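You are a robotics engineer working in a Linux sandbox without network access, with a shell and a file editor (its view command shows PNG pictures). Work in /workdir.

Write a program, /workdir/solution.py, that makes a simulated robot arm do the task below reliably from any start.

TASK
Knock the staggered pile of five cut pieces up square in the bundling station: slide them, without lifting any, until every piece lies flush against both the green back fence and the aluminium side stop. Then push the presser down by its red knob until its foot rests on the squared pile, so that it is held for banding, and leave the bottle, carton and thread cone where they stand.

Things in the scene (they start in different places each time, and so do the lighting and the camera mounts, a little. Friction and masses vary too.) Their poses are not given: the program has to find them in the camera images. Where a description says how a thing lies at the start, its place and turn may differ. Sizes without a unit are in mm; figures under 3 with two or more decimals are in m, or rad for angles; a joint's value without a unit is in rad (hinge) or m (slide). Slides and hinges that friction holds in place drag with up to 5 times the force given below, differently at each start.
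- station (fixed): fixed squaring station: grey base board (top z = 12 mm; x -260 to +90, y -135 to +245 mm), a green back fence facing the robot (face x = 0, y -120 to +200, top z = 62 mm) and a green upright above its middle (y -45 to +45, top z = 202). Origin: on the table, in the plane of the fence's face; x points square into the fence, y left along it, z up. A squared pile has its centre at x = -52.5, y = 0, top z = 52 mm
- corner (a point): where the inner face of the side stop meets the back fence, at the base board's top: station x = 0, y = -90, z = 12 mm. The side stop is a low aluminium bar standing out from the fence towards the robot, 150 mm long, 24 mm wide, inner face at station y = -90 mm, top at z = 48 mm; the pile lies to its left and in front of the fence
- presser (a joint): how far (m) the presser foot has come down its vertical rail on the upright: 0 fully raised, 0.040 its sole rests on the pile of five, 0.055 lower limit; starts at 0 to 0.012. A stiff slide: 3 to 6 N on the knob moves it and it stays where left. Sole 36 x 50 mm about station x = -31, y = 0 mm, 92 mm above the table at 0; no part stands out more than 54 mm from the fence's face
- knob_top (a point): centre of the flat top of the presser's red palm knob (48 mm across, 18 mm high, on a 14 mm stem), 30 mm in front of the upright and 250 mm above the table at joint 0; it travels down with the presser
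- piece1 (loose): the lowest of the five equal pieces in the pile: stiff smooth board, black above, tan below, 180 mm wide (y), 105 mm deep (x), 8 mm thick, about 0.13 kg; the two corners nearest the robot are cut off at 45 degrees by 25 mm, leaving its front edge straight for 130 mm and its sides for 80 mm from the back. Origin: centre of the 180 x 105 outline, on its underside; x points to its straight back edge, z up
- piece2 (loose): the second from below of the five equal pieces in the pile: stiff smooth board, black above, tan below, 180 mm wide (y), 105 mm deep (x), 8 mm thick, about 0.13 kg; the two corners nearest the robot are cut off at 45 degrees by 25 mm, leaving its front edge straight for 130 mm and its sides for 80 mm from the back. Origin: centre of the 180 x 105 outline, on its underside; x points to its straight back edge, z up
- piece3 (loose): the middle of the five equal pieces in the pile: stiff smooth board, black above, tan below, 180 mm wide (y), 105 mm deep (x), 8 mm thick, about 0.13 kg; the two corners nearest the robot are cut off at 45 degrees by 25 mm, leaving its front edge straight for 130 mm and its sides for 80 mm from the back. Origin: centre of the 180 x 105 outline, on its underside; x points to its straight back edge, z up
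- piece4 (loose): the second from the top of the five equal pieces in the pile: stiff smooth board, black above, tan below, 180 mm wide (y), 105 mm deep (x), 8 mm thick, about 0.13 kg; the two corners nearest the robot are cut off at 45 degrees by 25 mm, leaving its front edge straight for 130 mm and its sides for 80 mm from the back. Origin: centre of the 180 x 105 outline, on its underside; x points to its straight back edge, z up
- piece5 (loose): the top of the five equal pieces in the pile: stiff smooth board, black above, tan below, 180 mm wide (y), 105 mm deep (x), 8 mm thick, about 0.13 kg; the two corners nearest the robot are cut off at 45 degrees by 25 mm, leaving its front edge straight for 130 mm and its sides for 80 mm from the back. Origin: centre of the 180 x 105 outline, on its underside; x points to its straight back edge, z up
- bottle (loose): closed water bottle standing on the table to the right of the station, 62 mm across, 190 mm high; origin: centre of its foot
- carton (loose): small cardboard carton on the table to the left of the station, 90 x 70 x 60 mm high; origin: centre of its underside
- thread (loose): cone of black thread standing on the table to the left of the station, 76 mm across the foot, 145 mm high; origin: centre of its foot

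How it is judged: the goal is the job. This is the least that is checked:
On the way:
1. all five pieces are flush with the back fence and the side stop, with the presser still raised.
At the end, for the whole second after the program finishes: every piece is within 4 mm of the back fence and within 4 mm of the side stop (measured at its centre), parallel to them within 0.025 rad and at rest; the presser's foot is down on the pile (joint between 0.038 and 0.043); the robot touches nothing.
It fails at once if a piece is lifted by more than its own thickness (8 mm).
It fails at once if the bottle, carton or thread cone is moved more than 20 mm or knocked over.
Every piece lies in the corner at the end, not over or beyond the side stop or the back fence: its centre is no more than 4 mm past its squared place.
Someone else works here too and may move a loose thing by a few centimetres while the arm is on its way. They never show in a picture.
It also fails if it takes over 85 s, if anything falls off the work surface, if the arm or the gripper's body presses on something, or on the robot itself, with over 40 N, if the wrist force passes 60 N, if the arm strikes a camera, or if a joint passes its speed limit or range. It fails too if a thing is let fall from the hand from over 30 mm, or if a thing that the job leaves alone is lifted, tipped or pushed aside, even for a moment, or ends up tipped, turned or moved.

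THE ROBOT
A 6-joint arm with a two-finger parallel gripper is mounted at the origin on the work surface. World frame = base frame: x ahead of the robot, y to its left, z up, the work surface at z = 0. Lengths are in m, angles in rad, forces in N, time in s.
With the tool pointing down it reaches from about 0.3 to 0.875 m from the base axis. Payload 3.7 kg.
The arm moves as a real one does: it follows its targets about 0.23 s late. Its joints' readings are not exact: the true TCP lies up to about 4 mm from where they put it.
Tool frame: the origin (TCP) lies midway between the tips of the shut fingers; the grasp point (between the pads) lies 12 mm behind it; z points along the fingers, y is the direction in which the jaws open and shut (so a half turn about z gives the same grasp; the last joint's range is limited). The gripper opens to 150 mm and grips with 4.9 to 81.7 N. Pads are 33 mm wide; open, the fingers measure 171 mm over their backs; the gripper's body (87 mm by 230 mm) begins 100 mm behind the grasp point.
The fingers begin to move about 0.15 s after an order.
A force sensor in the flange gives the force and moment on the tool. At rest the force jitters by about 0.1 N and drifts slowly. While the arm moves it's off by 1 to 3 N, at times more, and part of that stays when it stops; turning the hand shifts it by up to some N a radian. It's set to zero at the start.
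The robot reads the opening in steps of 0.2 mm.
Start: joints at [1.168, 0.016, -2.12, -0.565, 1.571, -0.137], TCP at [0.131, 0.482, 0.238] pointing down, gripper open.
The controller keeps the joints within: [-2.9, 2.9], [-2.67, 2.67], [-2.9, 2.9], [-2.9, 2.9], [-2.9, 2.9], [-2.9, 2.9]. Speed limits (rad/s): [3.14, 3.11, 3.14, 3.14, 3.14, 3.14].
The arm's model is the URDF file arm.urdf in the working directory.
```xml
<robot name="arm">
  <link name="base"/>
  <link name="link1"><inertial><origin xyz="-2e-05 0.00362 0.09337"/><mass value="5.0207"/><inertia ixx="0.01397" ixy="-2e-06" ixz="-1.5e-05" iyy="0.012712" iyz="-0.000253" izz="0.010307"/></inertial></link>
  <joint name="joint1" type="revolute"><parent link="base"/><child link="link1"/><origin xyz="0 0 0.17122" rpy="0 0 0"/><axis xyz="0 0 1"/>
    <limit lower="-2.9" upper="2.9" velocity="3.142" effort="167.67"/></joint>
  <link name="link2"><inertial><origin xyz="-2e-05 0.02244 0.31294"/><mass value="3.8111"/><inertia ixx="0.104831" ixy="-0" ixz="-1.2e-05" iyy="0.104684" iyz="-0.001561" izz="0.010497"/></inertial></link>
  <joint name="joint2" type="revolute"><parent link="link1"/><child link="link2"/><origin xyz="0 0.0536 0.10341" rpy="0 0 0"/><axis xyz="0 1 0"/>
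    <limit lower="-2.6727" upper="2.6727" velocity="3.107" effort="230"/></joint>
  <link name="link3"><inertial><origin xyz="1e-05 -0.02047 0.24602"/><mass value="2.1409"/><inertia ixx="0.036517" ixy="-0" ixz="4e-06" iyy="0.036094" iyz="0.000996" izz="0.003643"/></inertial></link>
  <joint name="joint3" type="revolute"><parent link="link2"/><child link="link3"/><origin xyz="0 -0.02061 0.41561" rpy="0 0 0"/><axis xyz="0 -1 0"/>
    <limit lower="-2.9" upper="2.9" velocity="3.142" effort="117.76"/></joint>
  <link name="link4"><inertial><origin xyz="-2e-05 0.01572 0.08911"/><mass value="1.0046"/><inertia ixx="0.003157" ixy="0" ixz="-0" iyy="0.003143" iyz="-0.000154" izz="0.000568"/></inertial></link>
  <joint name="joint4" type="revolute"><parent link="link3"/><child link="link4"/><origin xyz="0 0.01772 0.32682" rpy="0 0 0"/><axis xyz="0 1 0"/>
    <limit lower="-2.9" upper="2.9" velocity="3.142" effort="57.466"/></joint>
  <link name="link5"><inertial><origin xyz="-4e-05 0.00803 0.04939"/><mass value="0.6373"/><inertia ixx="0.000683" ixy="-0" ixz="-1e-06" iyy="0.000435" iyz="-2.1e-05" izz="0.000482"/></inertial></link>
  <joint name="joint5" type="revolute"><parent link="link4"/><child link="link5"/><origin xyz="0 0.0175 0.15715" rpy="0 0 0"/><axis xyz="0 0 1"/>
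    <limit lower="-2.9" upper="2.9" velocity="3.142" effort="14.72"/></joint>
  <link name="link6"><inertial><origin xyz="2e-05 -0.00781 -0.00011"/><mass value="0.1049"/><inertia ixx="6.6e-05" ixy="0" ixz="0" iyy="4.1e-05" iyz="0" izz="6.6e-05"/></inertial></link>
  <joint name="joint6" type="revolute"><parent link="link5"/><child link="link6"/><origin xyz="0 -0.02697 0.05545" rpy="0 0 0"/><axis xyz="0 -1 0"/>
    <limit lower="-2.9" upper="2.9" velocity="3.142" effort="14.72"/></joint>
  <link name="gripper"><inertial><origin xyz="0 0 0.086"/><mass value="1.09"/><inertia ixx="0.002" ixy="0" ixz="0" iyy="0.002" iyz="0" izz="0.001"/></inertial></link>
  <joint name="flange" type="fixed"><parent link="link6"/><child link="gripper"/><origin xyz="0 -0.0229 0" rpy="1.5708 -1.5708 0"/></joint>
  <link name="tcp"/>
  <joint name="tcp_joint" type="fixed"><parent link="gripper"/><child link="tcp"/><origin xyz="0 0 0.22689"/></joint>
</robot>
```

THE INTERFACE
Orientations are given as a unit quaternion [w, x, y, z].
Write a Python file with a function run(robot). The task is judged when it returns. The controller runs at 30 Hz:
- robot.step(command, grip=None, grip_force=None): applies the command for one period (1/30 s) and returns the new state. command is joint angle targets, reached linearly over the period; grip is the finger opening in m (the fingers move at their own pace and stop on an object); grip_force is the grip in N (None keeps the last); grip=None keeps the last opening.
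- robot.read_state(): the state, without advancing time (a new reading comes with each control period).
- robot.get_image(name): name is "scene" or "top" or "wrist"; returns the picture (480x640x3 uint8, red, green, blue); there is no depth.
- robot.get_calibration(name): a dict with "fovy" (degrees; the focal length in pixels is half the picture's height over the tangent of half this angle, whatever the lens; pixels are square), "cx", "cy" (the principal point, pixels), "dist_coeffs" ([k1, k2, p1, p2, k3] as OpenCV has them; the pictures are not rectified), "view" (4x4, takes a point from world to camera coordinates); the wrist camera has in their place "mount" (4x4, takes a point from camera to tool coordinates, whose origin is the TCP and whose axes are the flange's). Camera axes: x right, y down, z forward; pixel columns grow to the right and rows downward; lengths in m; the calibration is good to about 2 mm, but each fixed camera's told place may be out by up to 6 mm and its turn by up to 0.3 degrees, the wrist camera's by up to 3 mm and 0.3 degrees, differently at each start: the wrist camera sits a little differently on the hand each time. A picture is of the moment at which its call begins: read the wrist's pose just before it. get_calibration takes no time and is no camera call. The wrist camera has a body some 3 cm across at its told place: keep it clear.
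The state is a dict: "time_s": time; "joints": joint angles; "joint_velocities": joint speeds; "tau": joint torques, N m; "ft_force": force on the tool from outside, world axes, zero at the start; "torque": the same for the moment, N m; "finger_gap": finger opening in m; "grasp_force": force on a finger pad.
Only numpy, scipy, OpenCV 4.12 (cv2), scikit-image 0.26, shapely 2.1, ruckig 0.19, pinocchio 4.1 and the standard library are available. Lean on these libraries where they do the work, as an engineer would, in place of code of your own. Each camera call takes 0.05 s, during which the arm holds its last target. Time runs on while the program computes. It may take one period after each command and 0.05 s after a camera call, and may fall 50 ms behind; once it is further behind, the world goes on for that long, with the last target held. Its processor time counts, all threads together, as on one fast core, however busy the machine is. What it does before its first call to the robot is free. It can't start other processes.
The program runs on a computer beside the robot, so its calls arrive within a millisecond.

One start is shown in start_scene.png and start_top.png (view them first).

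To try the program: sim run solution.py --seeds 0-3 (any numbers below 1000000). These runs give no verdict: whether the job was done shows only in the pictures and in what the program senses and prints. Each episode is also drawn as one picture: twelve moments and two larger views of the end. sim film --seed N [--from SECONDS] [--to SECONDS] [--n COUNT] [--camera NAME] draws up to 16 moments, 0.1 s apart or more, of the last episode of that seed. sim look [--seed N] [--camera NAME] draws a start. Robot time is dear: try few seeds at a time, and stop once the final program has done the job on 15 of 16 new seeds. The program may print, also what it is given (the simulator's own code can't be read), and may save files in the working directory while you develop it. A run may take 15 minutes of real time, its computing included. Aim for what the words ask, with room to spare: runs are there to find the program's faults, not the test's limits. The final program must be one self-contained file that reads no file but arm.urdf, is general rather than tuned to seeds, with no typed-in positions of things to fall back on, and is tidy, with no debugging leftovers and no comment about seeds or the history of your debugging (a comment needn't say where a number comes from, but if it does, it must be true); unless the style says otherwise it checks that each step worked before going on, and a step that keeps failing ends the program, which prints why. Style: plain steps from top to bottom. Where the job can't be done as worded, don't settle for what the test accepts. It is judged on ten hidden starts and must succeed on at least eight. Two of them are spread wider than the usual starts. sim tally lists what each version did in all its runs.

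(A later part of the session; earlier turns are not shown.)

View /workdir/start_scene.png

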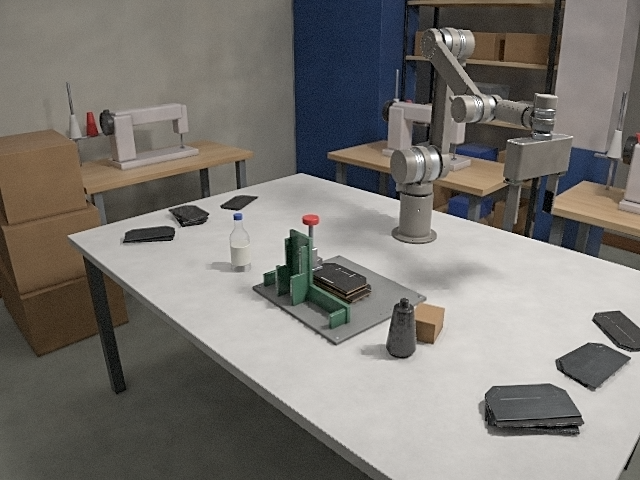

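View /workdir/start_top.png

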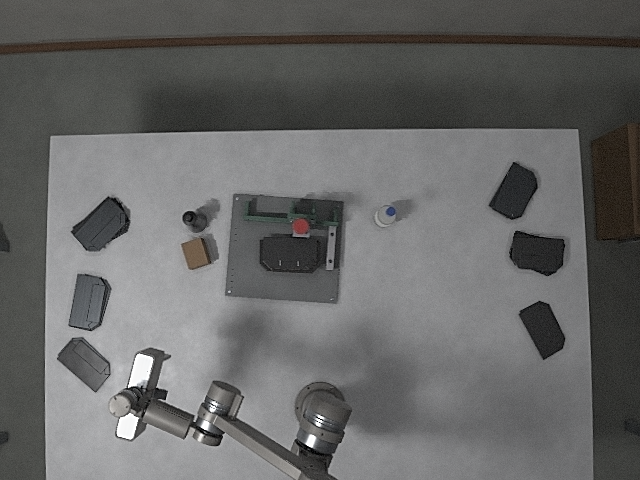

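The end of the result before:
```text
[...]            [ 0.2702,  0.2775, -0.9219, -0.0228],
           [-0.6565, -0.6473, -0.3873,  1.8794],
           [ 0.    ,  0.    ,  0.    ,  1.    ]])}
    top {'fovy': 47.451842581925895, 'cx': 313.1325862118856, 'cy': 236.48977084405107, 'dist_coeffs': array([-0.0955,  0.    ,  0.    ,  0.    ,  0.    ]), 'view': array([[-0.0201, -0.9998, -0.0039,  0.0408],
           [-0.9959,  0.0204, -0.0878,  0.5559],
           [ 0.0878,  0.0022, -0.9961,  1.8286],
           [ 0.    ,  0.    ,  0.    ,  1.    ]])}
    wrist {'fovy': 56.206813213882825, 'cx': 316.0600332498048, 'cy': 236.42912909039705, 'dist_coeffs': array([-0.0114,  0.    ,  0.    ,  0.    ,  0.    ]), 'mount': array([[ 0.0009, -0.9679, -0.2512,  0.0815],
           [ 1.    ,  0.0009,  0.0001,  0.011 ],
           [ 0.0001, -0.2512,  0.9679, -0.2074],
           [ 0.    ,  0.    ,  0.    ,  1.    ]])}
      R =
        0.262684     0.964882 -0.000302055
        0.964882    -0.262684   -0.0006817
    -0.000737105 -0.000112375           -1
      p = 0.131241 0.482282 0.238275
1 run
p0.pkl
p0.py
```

```bash
cd /workdir; cat > dev/lib.py <<'E'
import numpy as np, cv2, pickle, pinocchio as pin
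from scipy.ndimage import map_coordinates
DT=1/30
def frame(x,y,yaw,z=0):
    T=np.eye(4); T[:3,:3]=pin.rpy.rpyToMatrix(0,0,yaw); T[:3,3]=x,y,z; return T
def apply(T,p): return np.asarray(p,float)@T[:3,:3].T+T[:3,3]
class View:
    def __init__(s,img,cal,tcp=None):
        s.img=img; f=240/np.tan(np.radians(cal['fovy'])/2)
        s.K=np.array([[f,0,cal['cx']],[0,f,cal['cy']],[0,0,1]]); s.D=np.array(cal['dist_coeffs'],float)
        s.V=np.array(cal['view']) if 'view' in cal else np.linalg.inv(tcp@cal['mount'])
    def project(s,p):
        return cv2.projectPoints(apply(s.V,p).reshape(-1,3),np.zeros(3),np.zeros(3),s.K,s.D)[0].reshape(np.shape(p)[:-1]+(2,))
    def onplane(s,uv,z):
        n=cv2.undistortPoints(np.array(uv,float).reshape(-1,1,2),s.K,s.D).reshape(-1,2)
        W=np.linalg.inv(s.V); d=np.c_[n,np.ones(len(n))]@W[:3,:3].T
        return W[:3,3]+d*((z-W[2,3])/d[:,2])[:,None]
def coarse(v):
    im=v.img.astype(np.float32); r,g,b=im.transpose(2,0,1)
    n,l,st,c=cv2.connectedComponentsWithStats(((r>1.8*g)&(r>1.8*b)&(r>70)).astype(np.uint8))
    k=v.onplane(c[1+st[1:,4].argmax()],0.244)[0]
    green=cv2.GaussianBlur(g-(r+b)/2,(0,0),1)
    line=np.c_[np.full(60,.006),np.linspace(-.12,.2,60),np.full(60,.062)]
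    best=[]
    for a in np.arange(-.8,.8,.01):
        T=frame(k[0]+.03*np.cos(a),k[1]+.03*np.sin(a),a); uv=v.project(apply(T,line))
        best.append((map_coordinates(green,uv.T[::-1],order=1).mean(),a,T))
    return max(best,key=lambda t:t[0])
class Arm:
    def __init__(s,robot):
        s.m=pin.buildModelFromUrdf('arm.urdf'); s.d=s.m.createData(); s.f=s.m.getFrameId('tcp'); s.r=robot
        s.s=robot.read_state(); s.q=np.array(s.s['joints']); s.T=s.fk(s.q); s.log=[]
    def fk(s,q):
        pin.framesForwardKinematics(s.m,s.d,np.array(q)); return s.d.oMf[s.f].homogeneous.copy()
    def go(s,T,**k):
        q=s.q.copy()
        for _ in range(10):
            e=pin.log6(pin.SE3(np.linalg.inv(s.fk(q))@T)).vector
            if np.linalg.norm(e)<1e-6: break
            q+=np.linalg.solve(pin.computeFrameJacobian(s.m,s.d,q,s.f),e)
        s.q=q; s.T=T.copy(); s.s=s.r.step(q,**k)
        s.log.append(np.r_[s.s['time_s'],T[:3,3],s.fk(s.s['joints'])[:3,3],s.s['ft_force'],s.s['finger_gap']])
    def move(s,T,v=.25,**k):
        A=s.T.copy(); w=pin.log3(A[:3,:3].T@T[:3,:3]); n=int(max(np.linalg.norm(T[:3,3]-A[:3,3])/v,np.linalg.norm(w)/1.,.4)*30*1.3)
        for i in range(1,n+1):
            u=i/n; u=u**3*(10-15*u+6*u*u); X=np.eye(4); X[:3,:3]=A[:3,:3]@pin.exp3(w*u); X[:3,3]=A[:3,3]+u*(T[:3,3]-A[:3,3]); s.go(X,**k)
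    def wait(s,t,**k):
        for _ in range(int(t*30)): s.go(s.T,**k)
    def shot(s):
        T=s.fk(s.r.read_state()['joints']); return (s.r.get_image('wrist'),s.r.get_calibration('wrist'),T)
def tool(S,x,y,z,yaw=np.pi/2):
    return S@frame(x,y,yaw,z)@np.diag([1,-1,-1,1.])
E
cat > dev/p1.py <<'E'
import sys; sys.path.insert(0,'/workdir/dev')
exec(open('/workdir/dev/lib.py').read())
def run(robot):
    np.set_printoptions(precision=4,suppress=True)
    a=Arm(robot); top=(robot.get_image('top'),robot.get_calibration('top'))
    sc,yaw,S=coarse(View(*top)); print(sc,yaw,S[:3,3])
    T=a.T.copy(); T[2,3]=.32; a.move(T); shots=[]
    for p in [(-.11,.02,.31),(-.16,.03,.2)]:
        a.move(tool(S,*p)); a.wait(.6); shots.append(a.shot())
    def touch(d,L,v=.005,F=10):
        a.wait(.5); f0=np.array(a.s['ft_force']); d=S[:3,:3]@np.array(d); A=a.T.copy()
        for i in range(int(L/v*30)):
            T=a.T.copy(); T[:3,3]+=d*v*DT; a.go(T)
            if -(a.s['ft_force']-f0)@d>F: break
        a.wait(.7); Si=np.linalg.inv(S)
        print('touch',a.s['time_s'],apply(Si,a.fk(a.s['joints'])[:3,3]),apply(Si,a.T[:3,3]),Si[:3,:3]@(a.s['ft_force']-f0),a.s['finger_gap'])
        T=a.T.copy(); T[:3,3]-=d*.006; a.move(T); return apply(Si,a.T[:3,3])
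    a.move(tool(S,-.115,.19,.2),grip=.15,grip_force=80); a.move(tool(S,-.115,.19,.03))
    p=touch((0,0,-1),.03); z0=p[2]-.006
    for dz in (.04,.025,.012,.004):
        a.move(tool(S,p[0],.19,z0+dz)); p=touch((1,0,0),.05)
    a.move(tool(S,-.115,.19,.2)); a.wait(1.5,grip=0.0); shots.append(a.shot())
    pickle.dump(dict(top=top,shots=shots,S=S,log=np.array(a.log)),open('dev/p1.pkl','wb'))
E
sim run dev/p1.py --seeds 3; python3 -c "
import pickle,cv2,numpy as np
d=pickle.load(open('dev/p1.pkl','rb'))
cv2.imwrite('/tmp/m.png',np.hstack([s[0][...,::-1] for s in d['shots']]))"; ls pics
```

View /tmp/m.png

```text
seed 3: ran (35.43 s)
  peaks (forces smoothed over 0.04 s; joint_speed as a share of its limit): {'wrist_N': 37.1, 'joint_speed': 0.37}
  printed:
    2.7628057 0.0400000000000007 [ 0.6295 -0.0715  0.    ]
    touch 12.35 [-0.1148  0.19    0.0135] [-0.115   0.19    0.0122] [-17.6584  -1.5158  21.5422] 0.149778
    touch 21.1167 [-0.0836  0.19    0.0522] [-0.0822  0.19    0.0522] [-25.9226  -0.5986  23.0218] 0.149778
    touch 24.45 [-0.084   0.1901  0.0372] [-0.0825  0.19    0.0372] [-26.7123  -1.6382  22.9832] 0.149619
    touch 27.7833 [-0.0843  0.1902  0.0241] [-0.0828  0.19    0.0242] [-26.6802  -1.6154  23.2765] 0.149619
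    touch 31.15 [-0.0845  0.1901  0.0161] [-0.083   0.19    0.0162] [-27.4872  -1.054   24.71  ] 0.149619
seed 3 drawn, picture: /workdir/pics/film_2_3.png
1 run
film_2_3.png
look_1.png
look_10.png
look_11.png
look_12.png
look_13.png
look_2.png
look_3.png
look_4.png
look_5.png
look_6.png
look_7.png
look_8.png
look_9.png
```

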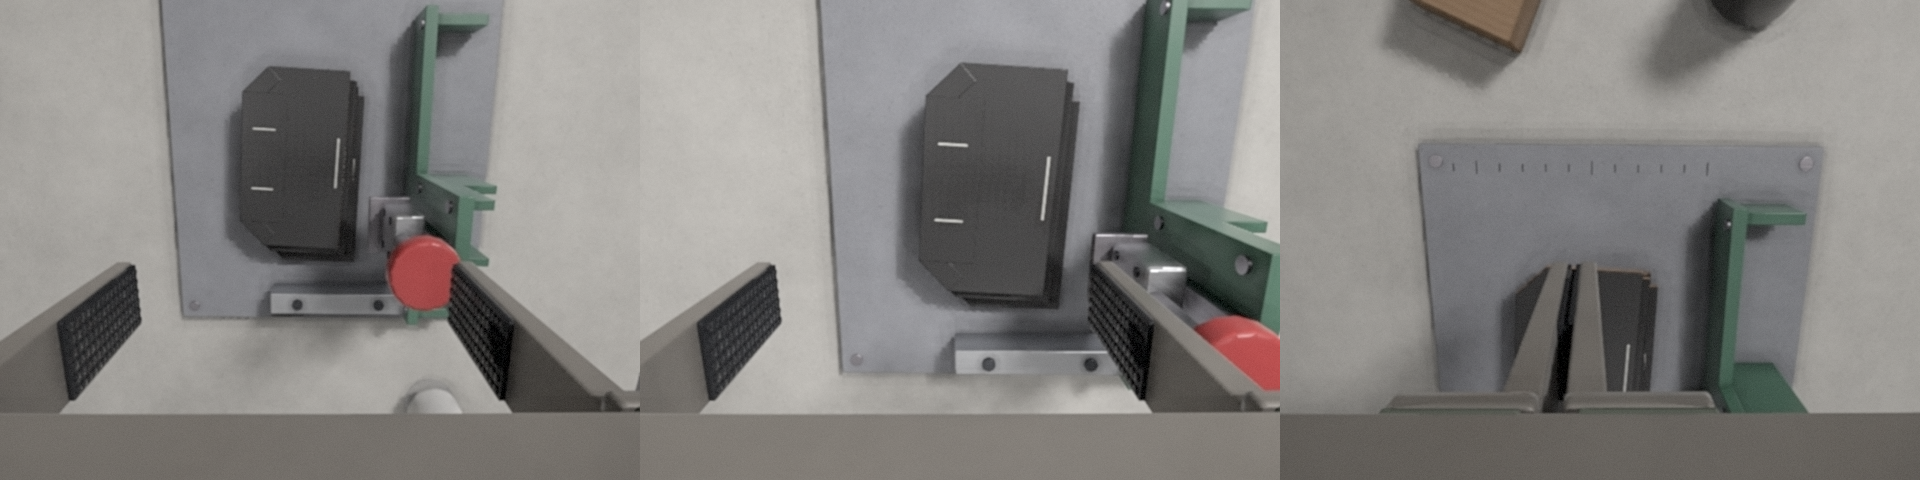

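```bash
cd /workdir; cat > dev/p2.py <<'E'
exec(open('/workdir/dev/lib.py').read())
import os
def run(robot):
    top=(robot.get_image('top'),robot.get_calibration('top'))
    sc,yaw,S=coarse(View(*top)); print('ST',round(float(sc),1),round(yaw,2),S[:2,3].round(3))
    pickle.dump((top,S),open('dev/top_%d.pkl'%len([f for f in os.listdir('dev') if f.startswith('top_')]),'wb')) if 0 else pickle.dump((top,S),open('dev/top_%d.pkl'%int(S[0,3]*1e6),'wb'))
E
sim run dev/p2.py --seeds 1-16 | grep ST; cat > dev/reach.py <<'E'
exec(open('/workdir/dev/lib.py').read())
class R:
    def read_state(s): return dict(joints=[1.168, 0.016, -2.12, -0.565, 1.571, -0.137])
    def step(s,q,**k): return dict(joints=q,time_s=0,ft_force=np.zeros(3),finger_gap=0)
a=Arm(R()); I=np.eye(4)
a.move(tool(I,.5,0,.3))
for z in (.3,.1,.015):
  a.move(tool(I,.5,0,z))
  for r in (.42,.38,.36,.35,.34,.335): a.move(tool(I,r,0,z)); print(z,r,a.q.round(2))
E
python3 dev/reach.py; python3 -c "
import pickle,numpy as np
np.set_printoptions(precision=4,suppress=True,linewidth=150)
L=pickle.load(open('dev/p1.pkl','rb'))['log']
print(L[(L[:,0]>23.2)&(L[:,0]<24.9)])"
```

View /workdir/pics/film_2_3.png

```text
    ST 3.3 0.18 [0.611 0.145]
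    ST 0.9 -0.16 [ 0.67  -0.005]
    ST 2.8 0.04 [ 0.63  -0.071]
    ST 2.9 -0.17 [ 0.676 -0.052]
    ST 3.3 -0.09 [0.641 0.101]
    ST 3.7 -0.04 [ 0.567 -0.109]
    ST 1.1 -0.11 [0.58 0.05]
    ST 4.6 0.11 [0.573 0.025]
    ST 3.3 0.11 [0.595 0.052]
    ST 3.5 -0.14 [ 0.608 -0.075]
    ST 3.5 -0.19 [0.638 0.076]
    ST 1.8 -0.13 [0.688 0.106]
    ST 1.9 -0.1 [ 0.689 -0.05 ]
    ST 2.9 0.15 [ 0.576 -0.102]
    ST 2.7 -0.18 [0.58  0.063]
    ST 1.3 -0.07 [ 0.702 -0.003]
0.3 0.42 [-0.16 -0.27 -2.14 -0.31  1.57 -1.73]
0.3 0.38 [-0.18 -0.38 -2.21 -0.26  1.57 -1.75]
0.3 0.36 [-0.19 -0.44 -2.24 -0.23  1.57 -1.76]
0.3 0.35 [-0.2  -0.47 -2.25 -0.21  1.57 -1.77]
0.3 0.34 [-0.2  -0.5  -2.26 -0.19  1.57 -1.77]
0.3 0.335 [-0.21 -0.52 -2.27 -0.18  1.57 -1.78]
0.1 0.42 [-0.16  0.2  -2.57 -1.2   1.57 -1.73]
0.1 0.38 [-0.18  0.14 -2.68 -1.24  1.57 -1.75]
0.1 0.36 [-0.19  0.1  -2.73 -1.26  1.57 -1.76]
0.1 0.35 [-0.2   0.08 -2.76 -1.27  1.57 -1.77]
0.1 0.34 [-0.2   0.06 -2.79 -1.28  1.57 -1.77]
0.1 0.335 [-0.21  0.05 -2.8  -1.28  1.57 -1.78]
0.015 0.42 [-0.16  0.6  -2.64 -1.68  1.57 -1.73]
0.015 0.38 [-0.18  0.65 -2.77 -1.85  1.57 -1.75]
0.015 0.36 [-0.19  0.7  -2.84 -1.97  1.57 -1.76]
0.015 0.35 [-0.2   0.73 -2.88 -2.04  1.57 -1.77]
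0.015 0.34 [-0.2   0.78 -2.92 -2.13  1.57 -1.77]
0.015 0.335 [-0.21  0.81 -2.94 -2.18  1.57 -1.78]
[[ 23.2167   0.5368   0.115    0.0372   0.5358   0.1149   0.0372   0.2868   0.1504  -0.3879   0.1499]
 [ 23.25     0.537    0.115    0.0372   0.5359   0.1149   0.0372  -0.0253   0.4359  -0.4562   0.1499]
 [ 23.2833   0.5371   0.115    0.0372   0.5361   0.1149   0.0372   0.3426   0.1952  -0.5192   0.1499]
 [ 23.3167   0.5373   0.115    0.0372   0.5362   0.115    0.0372   0.6148   0.0662  -0.1437   0.1499]
 [ 23.35     0.5375   0.115    0.0372   0.5364   0.115    0.0372   0.2284  -0.1835  -0.451    0.1499]
 [ 23.3833   0.5376   0.115    0.0372   0.5366   0.115    0.0372   0.3484  -0.1787  -0.4581   0.1499]
 [ 23.4167   0.5378   0.115    0.0372   0.5367   0.115    0.0372   0.0986  -0.2538  -0.6861   0.1499]
 [ 23.45     0.538    0.115    0.0372   0.5369   0.115    0.0372  -0.097    0.2363  -0.8821   0.1499]
 [ 23.4833   0.5381   0.115    0.0372   0.537    0.115    0.0372   0.0377   0.346   -0.7859   0.1499]
 [ 23.5167   0.5383   0.115    0.0372   0.5372   0.1151   0.0372   0.0885  -0.1098  -0.8551   0.1499]
 [ 23.55     0.5385   0.115    0.0372   0.5374   0.1151   0.0372   0.3963   0.2169  -0.63     0.1499]
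 [ 23.5833   0.5386   0.115    0.0372   0.5375   0.1151   0.0372  -0.1538  -0.3524  -1.068    0.1499]
 [ 23.6167   0.5388   0.115    0.0372   0.5377   0.1151   0.0372  -0.0331   0.0584  -0.8451   0.1499]
 [ 23.65     0.539    0.115    0.0372   0.5378   0.1151   0.0371  -3.8454  -0.0779   2.5843   0.1499]
 [ 23.6833   0.5391   0.115    0.0372   0.5378   0.1151   0.0371  -7.4366  -0.6671   5.3124   0.1499]
 [ 23.7167   0.5393   0.1151   0.0372   0.5378   0.1151   0.0371  -9.4714  -0.5788   7.0992   0.1499]
 [ 23.75     0.5395   0.1151   0.0372   0.5379   0.1151   0.0371 -11.687   -0.7747   9.1929   0.1499]
 [ 23.7833   0.5395   0.1151   0.0372   0.5379   0.1151   0.0372 -14.3402  -1.186   11.3543   0.1499]
 [ 23.8167   0.5395   0.1151   0.0372   0.5379   0.1151   0.0371 -16.7208  -1.0556  13.9389   0.1498]
 [ 23.85     0.5395   0.1151   0.0372   0.5379   0.1151   0.0372 -19.0453  -1.6142  15.7336   0.1498]
 [ 23.8833   0.5395   0.1151   0.0372   0.5379   0.1151   0.0371 -20.627   -1.5484  17.2822   0.1498]
 [ 23.9167   0.5395   0.1151   0.0372   0.538    0.1151   0.0372 -21.8348  -1.6656  18.6855   0.1498]
 [ 23.95     0.5395   0.1151   0.0372   0.538    0.1151   0.0371 -23.1531  -1.8627  19.9164   0.1498]
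 [ 23.9833   0.5395   0.1151   0.0372   0.538    0.1151   0.0371 -23.5547  -2.3236  20.5307   0.1498]
 [ 24.0167   0.5395   0.1151   0.0372   0.538    0.1151   0.0372 -24.1628  -2.0282  21.0613   0.1498]
 [ 24.05     0.5395   0.1151   0.0372   0.538    0.1151   0.0372 -24.8048  -2.166   21.7897   0.1498]
 [ 24.0833   0.5395   0.1151   0.0372   0.538    0.1151   0.0371 -25.0742  -1.9315  22.0932   0.1498]
 [ 24.1167   0.5395   0.1151   0.0372   0.538    0.1151   0.0372 -25.6849  -2.2591  22.0665   0.1498]
 [ 24.15     0.5395   0.1151   0.0372   0.538    0.1151   0.0372 -26.0856  -2.1935  22.4525   0.1498]
 [ 24.1833   0.5395   0.1151   0.0372   0.538    0.1151   0.0372 -26.3786  -2.2252  22.588    0.1498]
 [ 24.2167   0.5395   0.1151   0.0372   0.538    0.1151   0.0372 -26.6618  -2.5726  22.6062   0.1498]
 [ 24.25     0.5395   0.1151   0.0372   0.538    0.1151   0.0372 -26.5871  -2.3778  23.0071   0.1496]
 [ 24.2833   0.5395   0.1151   0.0372   0.538    0.1151   0.0371 -26.2829  -2.548   23.0614   0.1496]
 [ 24.3167   0.5395   0.1151   0.0372   0.538    0.1151   0.0372 -26.4591  -2.5268  23.306    0.1496]
 [ 24.35     0.5395   0.1151   0.0372   0.538    0.1151   0.0371 -26.4179  -2.2054  23.2374   0.1496]
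 [ 24.3833   0.5395   0.1151   0.0372   0.538    0.1151   0.0372 -26.7125  -2.02    23.1985   0.1496]
 [ 24.4167   0.5395   0.1151   0.0372   0.538    0.1151   0.0372 -26.7199  -2.3683  23.0212   0.1496]
 [ 24.45     0.5395   0.1151   0.0372   0.538    0.1151   0.0372 -26.7768  -2.5978  23.2147   0.1496]
 [ 24.4833   0.5395   0.1151   0.0372   0.538    0.1151   0.0372 -26.7444  -2.3774  23.5655   0.1496]
 [ 24.5167   0.5394   0.1151   0.0372   0.538    0.1151   0.0372 -26.6656  -2.261   23.507    0.1496]
 [ 24.55     0.5391   0.115    0.0372   0.538    0.1151   0.0372 -27.0098  -2.3768  23.109    0.1496]
 [ 24.5833   0.5387   0.115    0.0372   0.538    0.1151   0.0372 -26.8841  -2.305   23.15     0.1496]
 [ 24.6167   0.5382   0.115    0.0372   0.538    0.1151   0.0372 -26.7592  -2.1765  23.5698   0.1496]
 [ 24.65     0.5376   0.115    0.0372   0.538    0.1151   0.0372 -26.5975  -2.1528  23.3021   0.1496]
 [ 24.6833   0.5369   0.115    0.0372   0.538    0.1151   0.0372 -26.8959  -2.3911  23.1483   0.1496]
 [ 24.7167   0.5361   0.1149   0.0372   0.538    0.1151   0.0372 -23.3707  -1.8646  22.4545   0.1498]
 [ 24.75     0.5354   0.1149   0.0372   0.538    0.1151   0.0372 -19.2678  -1.605   18.7756   0.1498]
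 [ 24.7833   0.5347   0.1149   0.0372   0.5379   0.1151   0.0371 -11.9204  -0.9141  12.0704   0.1498]
 [ 24.8167   0.5342   0.1148   0.0372   0.5377   0.1151   0.037   -0.2531   0.3538  -0.8146   0.1499]
 [ 24.85     0.5338   0.1148   0.0372   0.5374   0.1151   0.0368  -0.1878   0.2029  -0.8395   0.1499]
 [ 24.8833   0.5336   0.1148   0.0372   0.537    0.115    0.0367  -0.4401   0.26    -0.5583   0.1499]]
```

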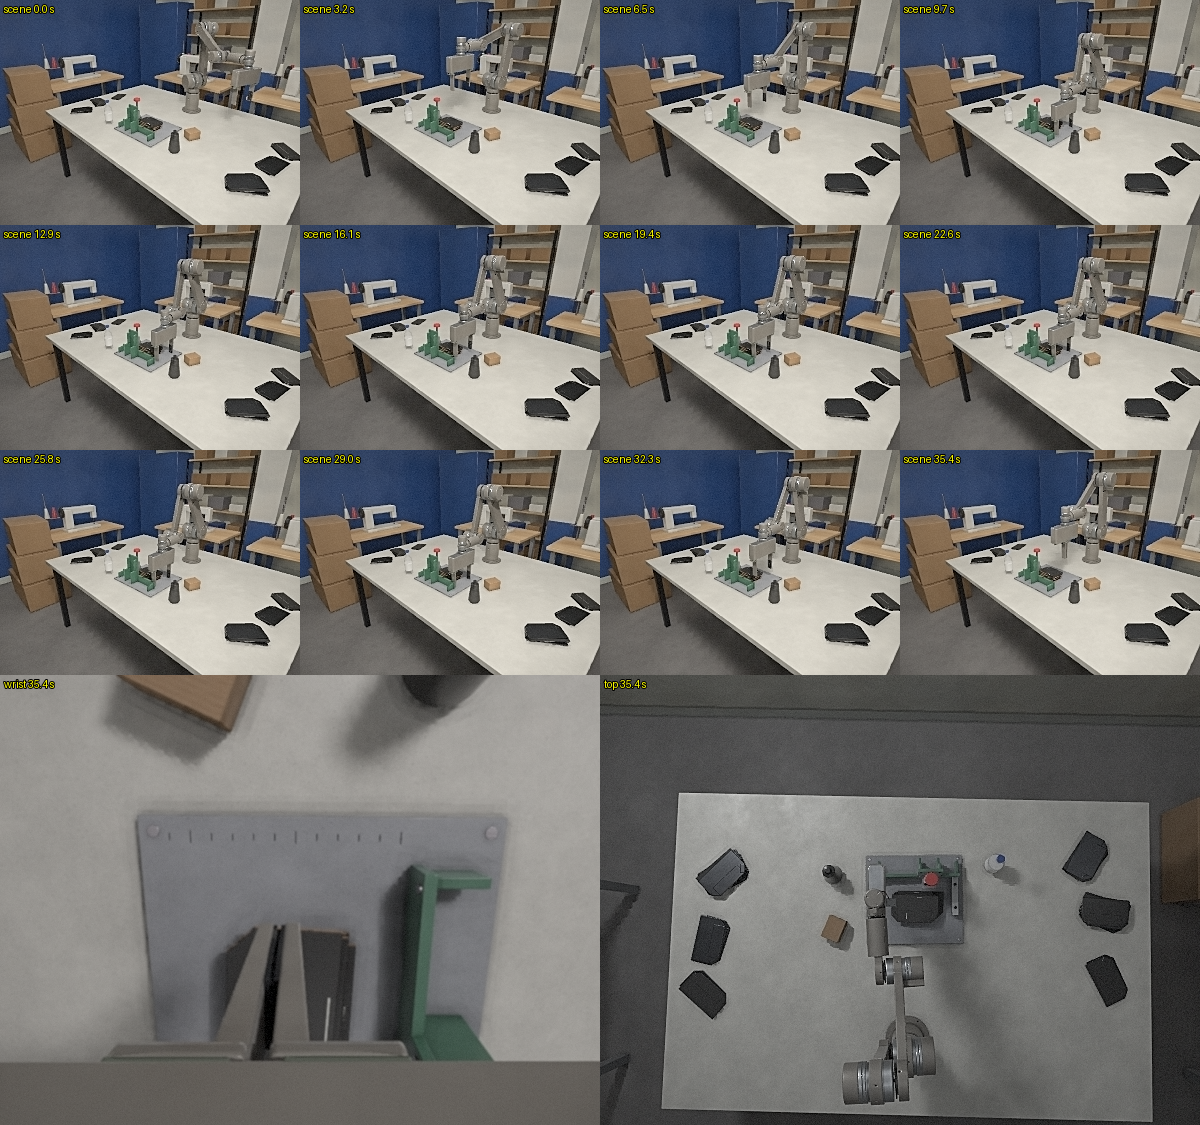

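```bash
cd /workdir; cat > dev/c.py <<'E'
exec(open('/workdir/dev/lib.py').read())
import glob
L=[]
for f in sorted(glob.glob('dev/top_*.pkl')):
    top,S=pickle.load(open(f,'rb')); v=View(*top)
    X,Y=np.meshgrid(np.arange(.13,-.3,-.0015),np.arange(.29,-.2,-.0015),indexing='ij')
    uv=v.project(apply(S,np.dstack([X,Y,0*X+.062]))).astype('f4')
    o=cv2.remap(v.img,uv[...,0],uv[...,1],cv2.INTER_CUBIC); o[int(.13/.0015),::6]=255
    L.append(o[...,::-1])
    im=v.img.astype(float); g=im[...,1]-(im[...,0]+im[...,2])/2; print(np.median(g),np.sort(g.ravel())[-200])
cv2.imwrite('/tmp/m.png',np.vstack([np.hstack(L[k:k+4]) for k in range(0,16,4)]))
E
python3 dev/c.py
```

View /tmp/m.png

```text
0.0 6.5
2.0 8.5
-0.5 6.0
0.0 7.0
-0.5 6.0
1.5 8.5
0.5 7.5
0.5 10.5
1.0 8.5
1.0 8.5
1.0 10.0
-0.5 7.0
-1.0 9.5
2.0 8.0
0.0 8.5
1.0 8.0
```

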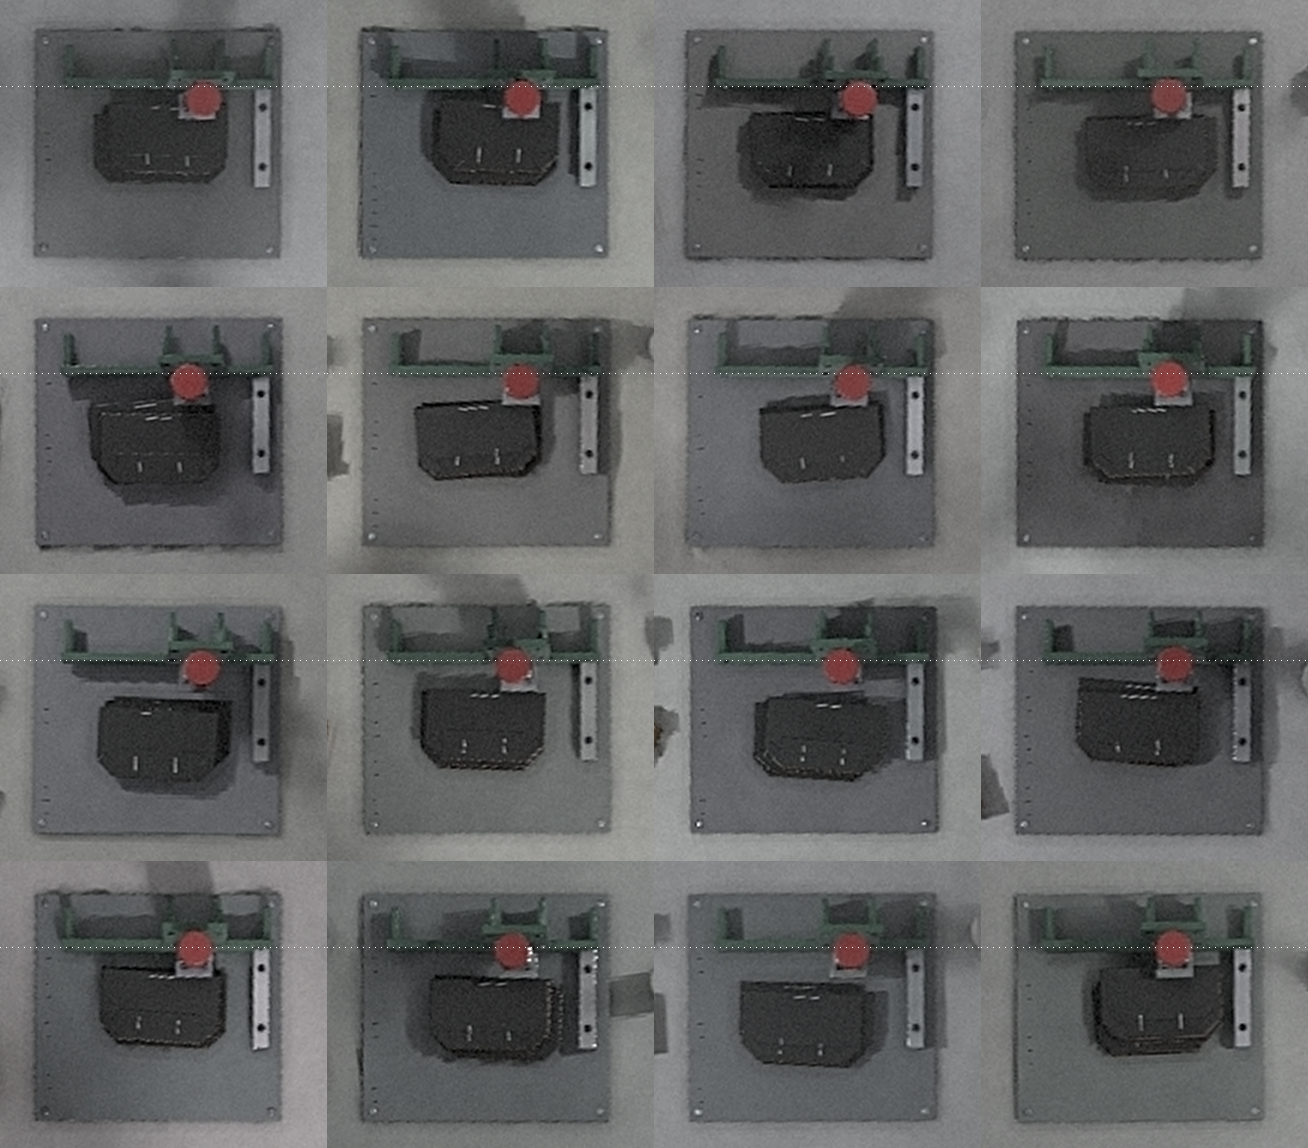

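```bash
cd /workdir; cat > dev/p3.py <<'E'
exec(open('/workdir/dev/lib.py').read())
def run(robot):
    a=Arm(robot); top=(robot.get_image('top'),robot.get_calibration('top'))
    sc,yaw,S=coarse(View(*top))
    a.move(tool(S,-.116,.009,.28),v=.35); a.wait(.6)
    pickle.dump((a.shot(),S),open('dev/w_%d.pkl'%int(S[0,3]*1e6),'wb'))
E
sim run dev/p3.py --seeds 1,5,6,7,8,11,12,14,15 | grep -v picture | head -8; cat > dev/c.py <<'E'
exec(open('/workdir/dev/lib.py').read())
import glob
L=[pickle.load(open(f,'rb'))[0][0][:420,:,::-1] for f in sorted(glob.glob('dev/w_*.pkl'))]
cv2.imwrite('/tmp/m.png',np.vstack([np.hstack(L[k:k+3]) for k in range(0,9,3)]))
E
python3 dev/c.py
```

View /tmp/m.png

```text
seed 1: ran (3.87 s)
  peaks (forces smoothed over 0.04 s; joint_speed as a share of its limit): {'wrist_N': 0.91, 'joint_speed': 0.48}
seed 5: ran (3.97 s)
  peaks (forces smoothed over 0.04 s; joint_speed as a share of its limit): {'wrist_N': 0.89, 'joint_speed': 0.39}
seed 6: ran (4.43 s)
  peaks (forces smoothed over 0.04 s; joint_speed as a share of its limit): {'wrist_N': 0.74, 'joint_speed': 0.49}
seed 7: ran (3.97 s)
  peaks (forces smoothed over 0.04 s; joint_speed as a share of its limit): {'wrist_N': 0.86, 'joint_speed': 0.42}
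```

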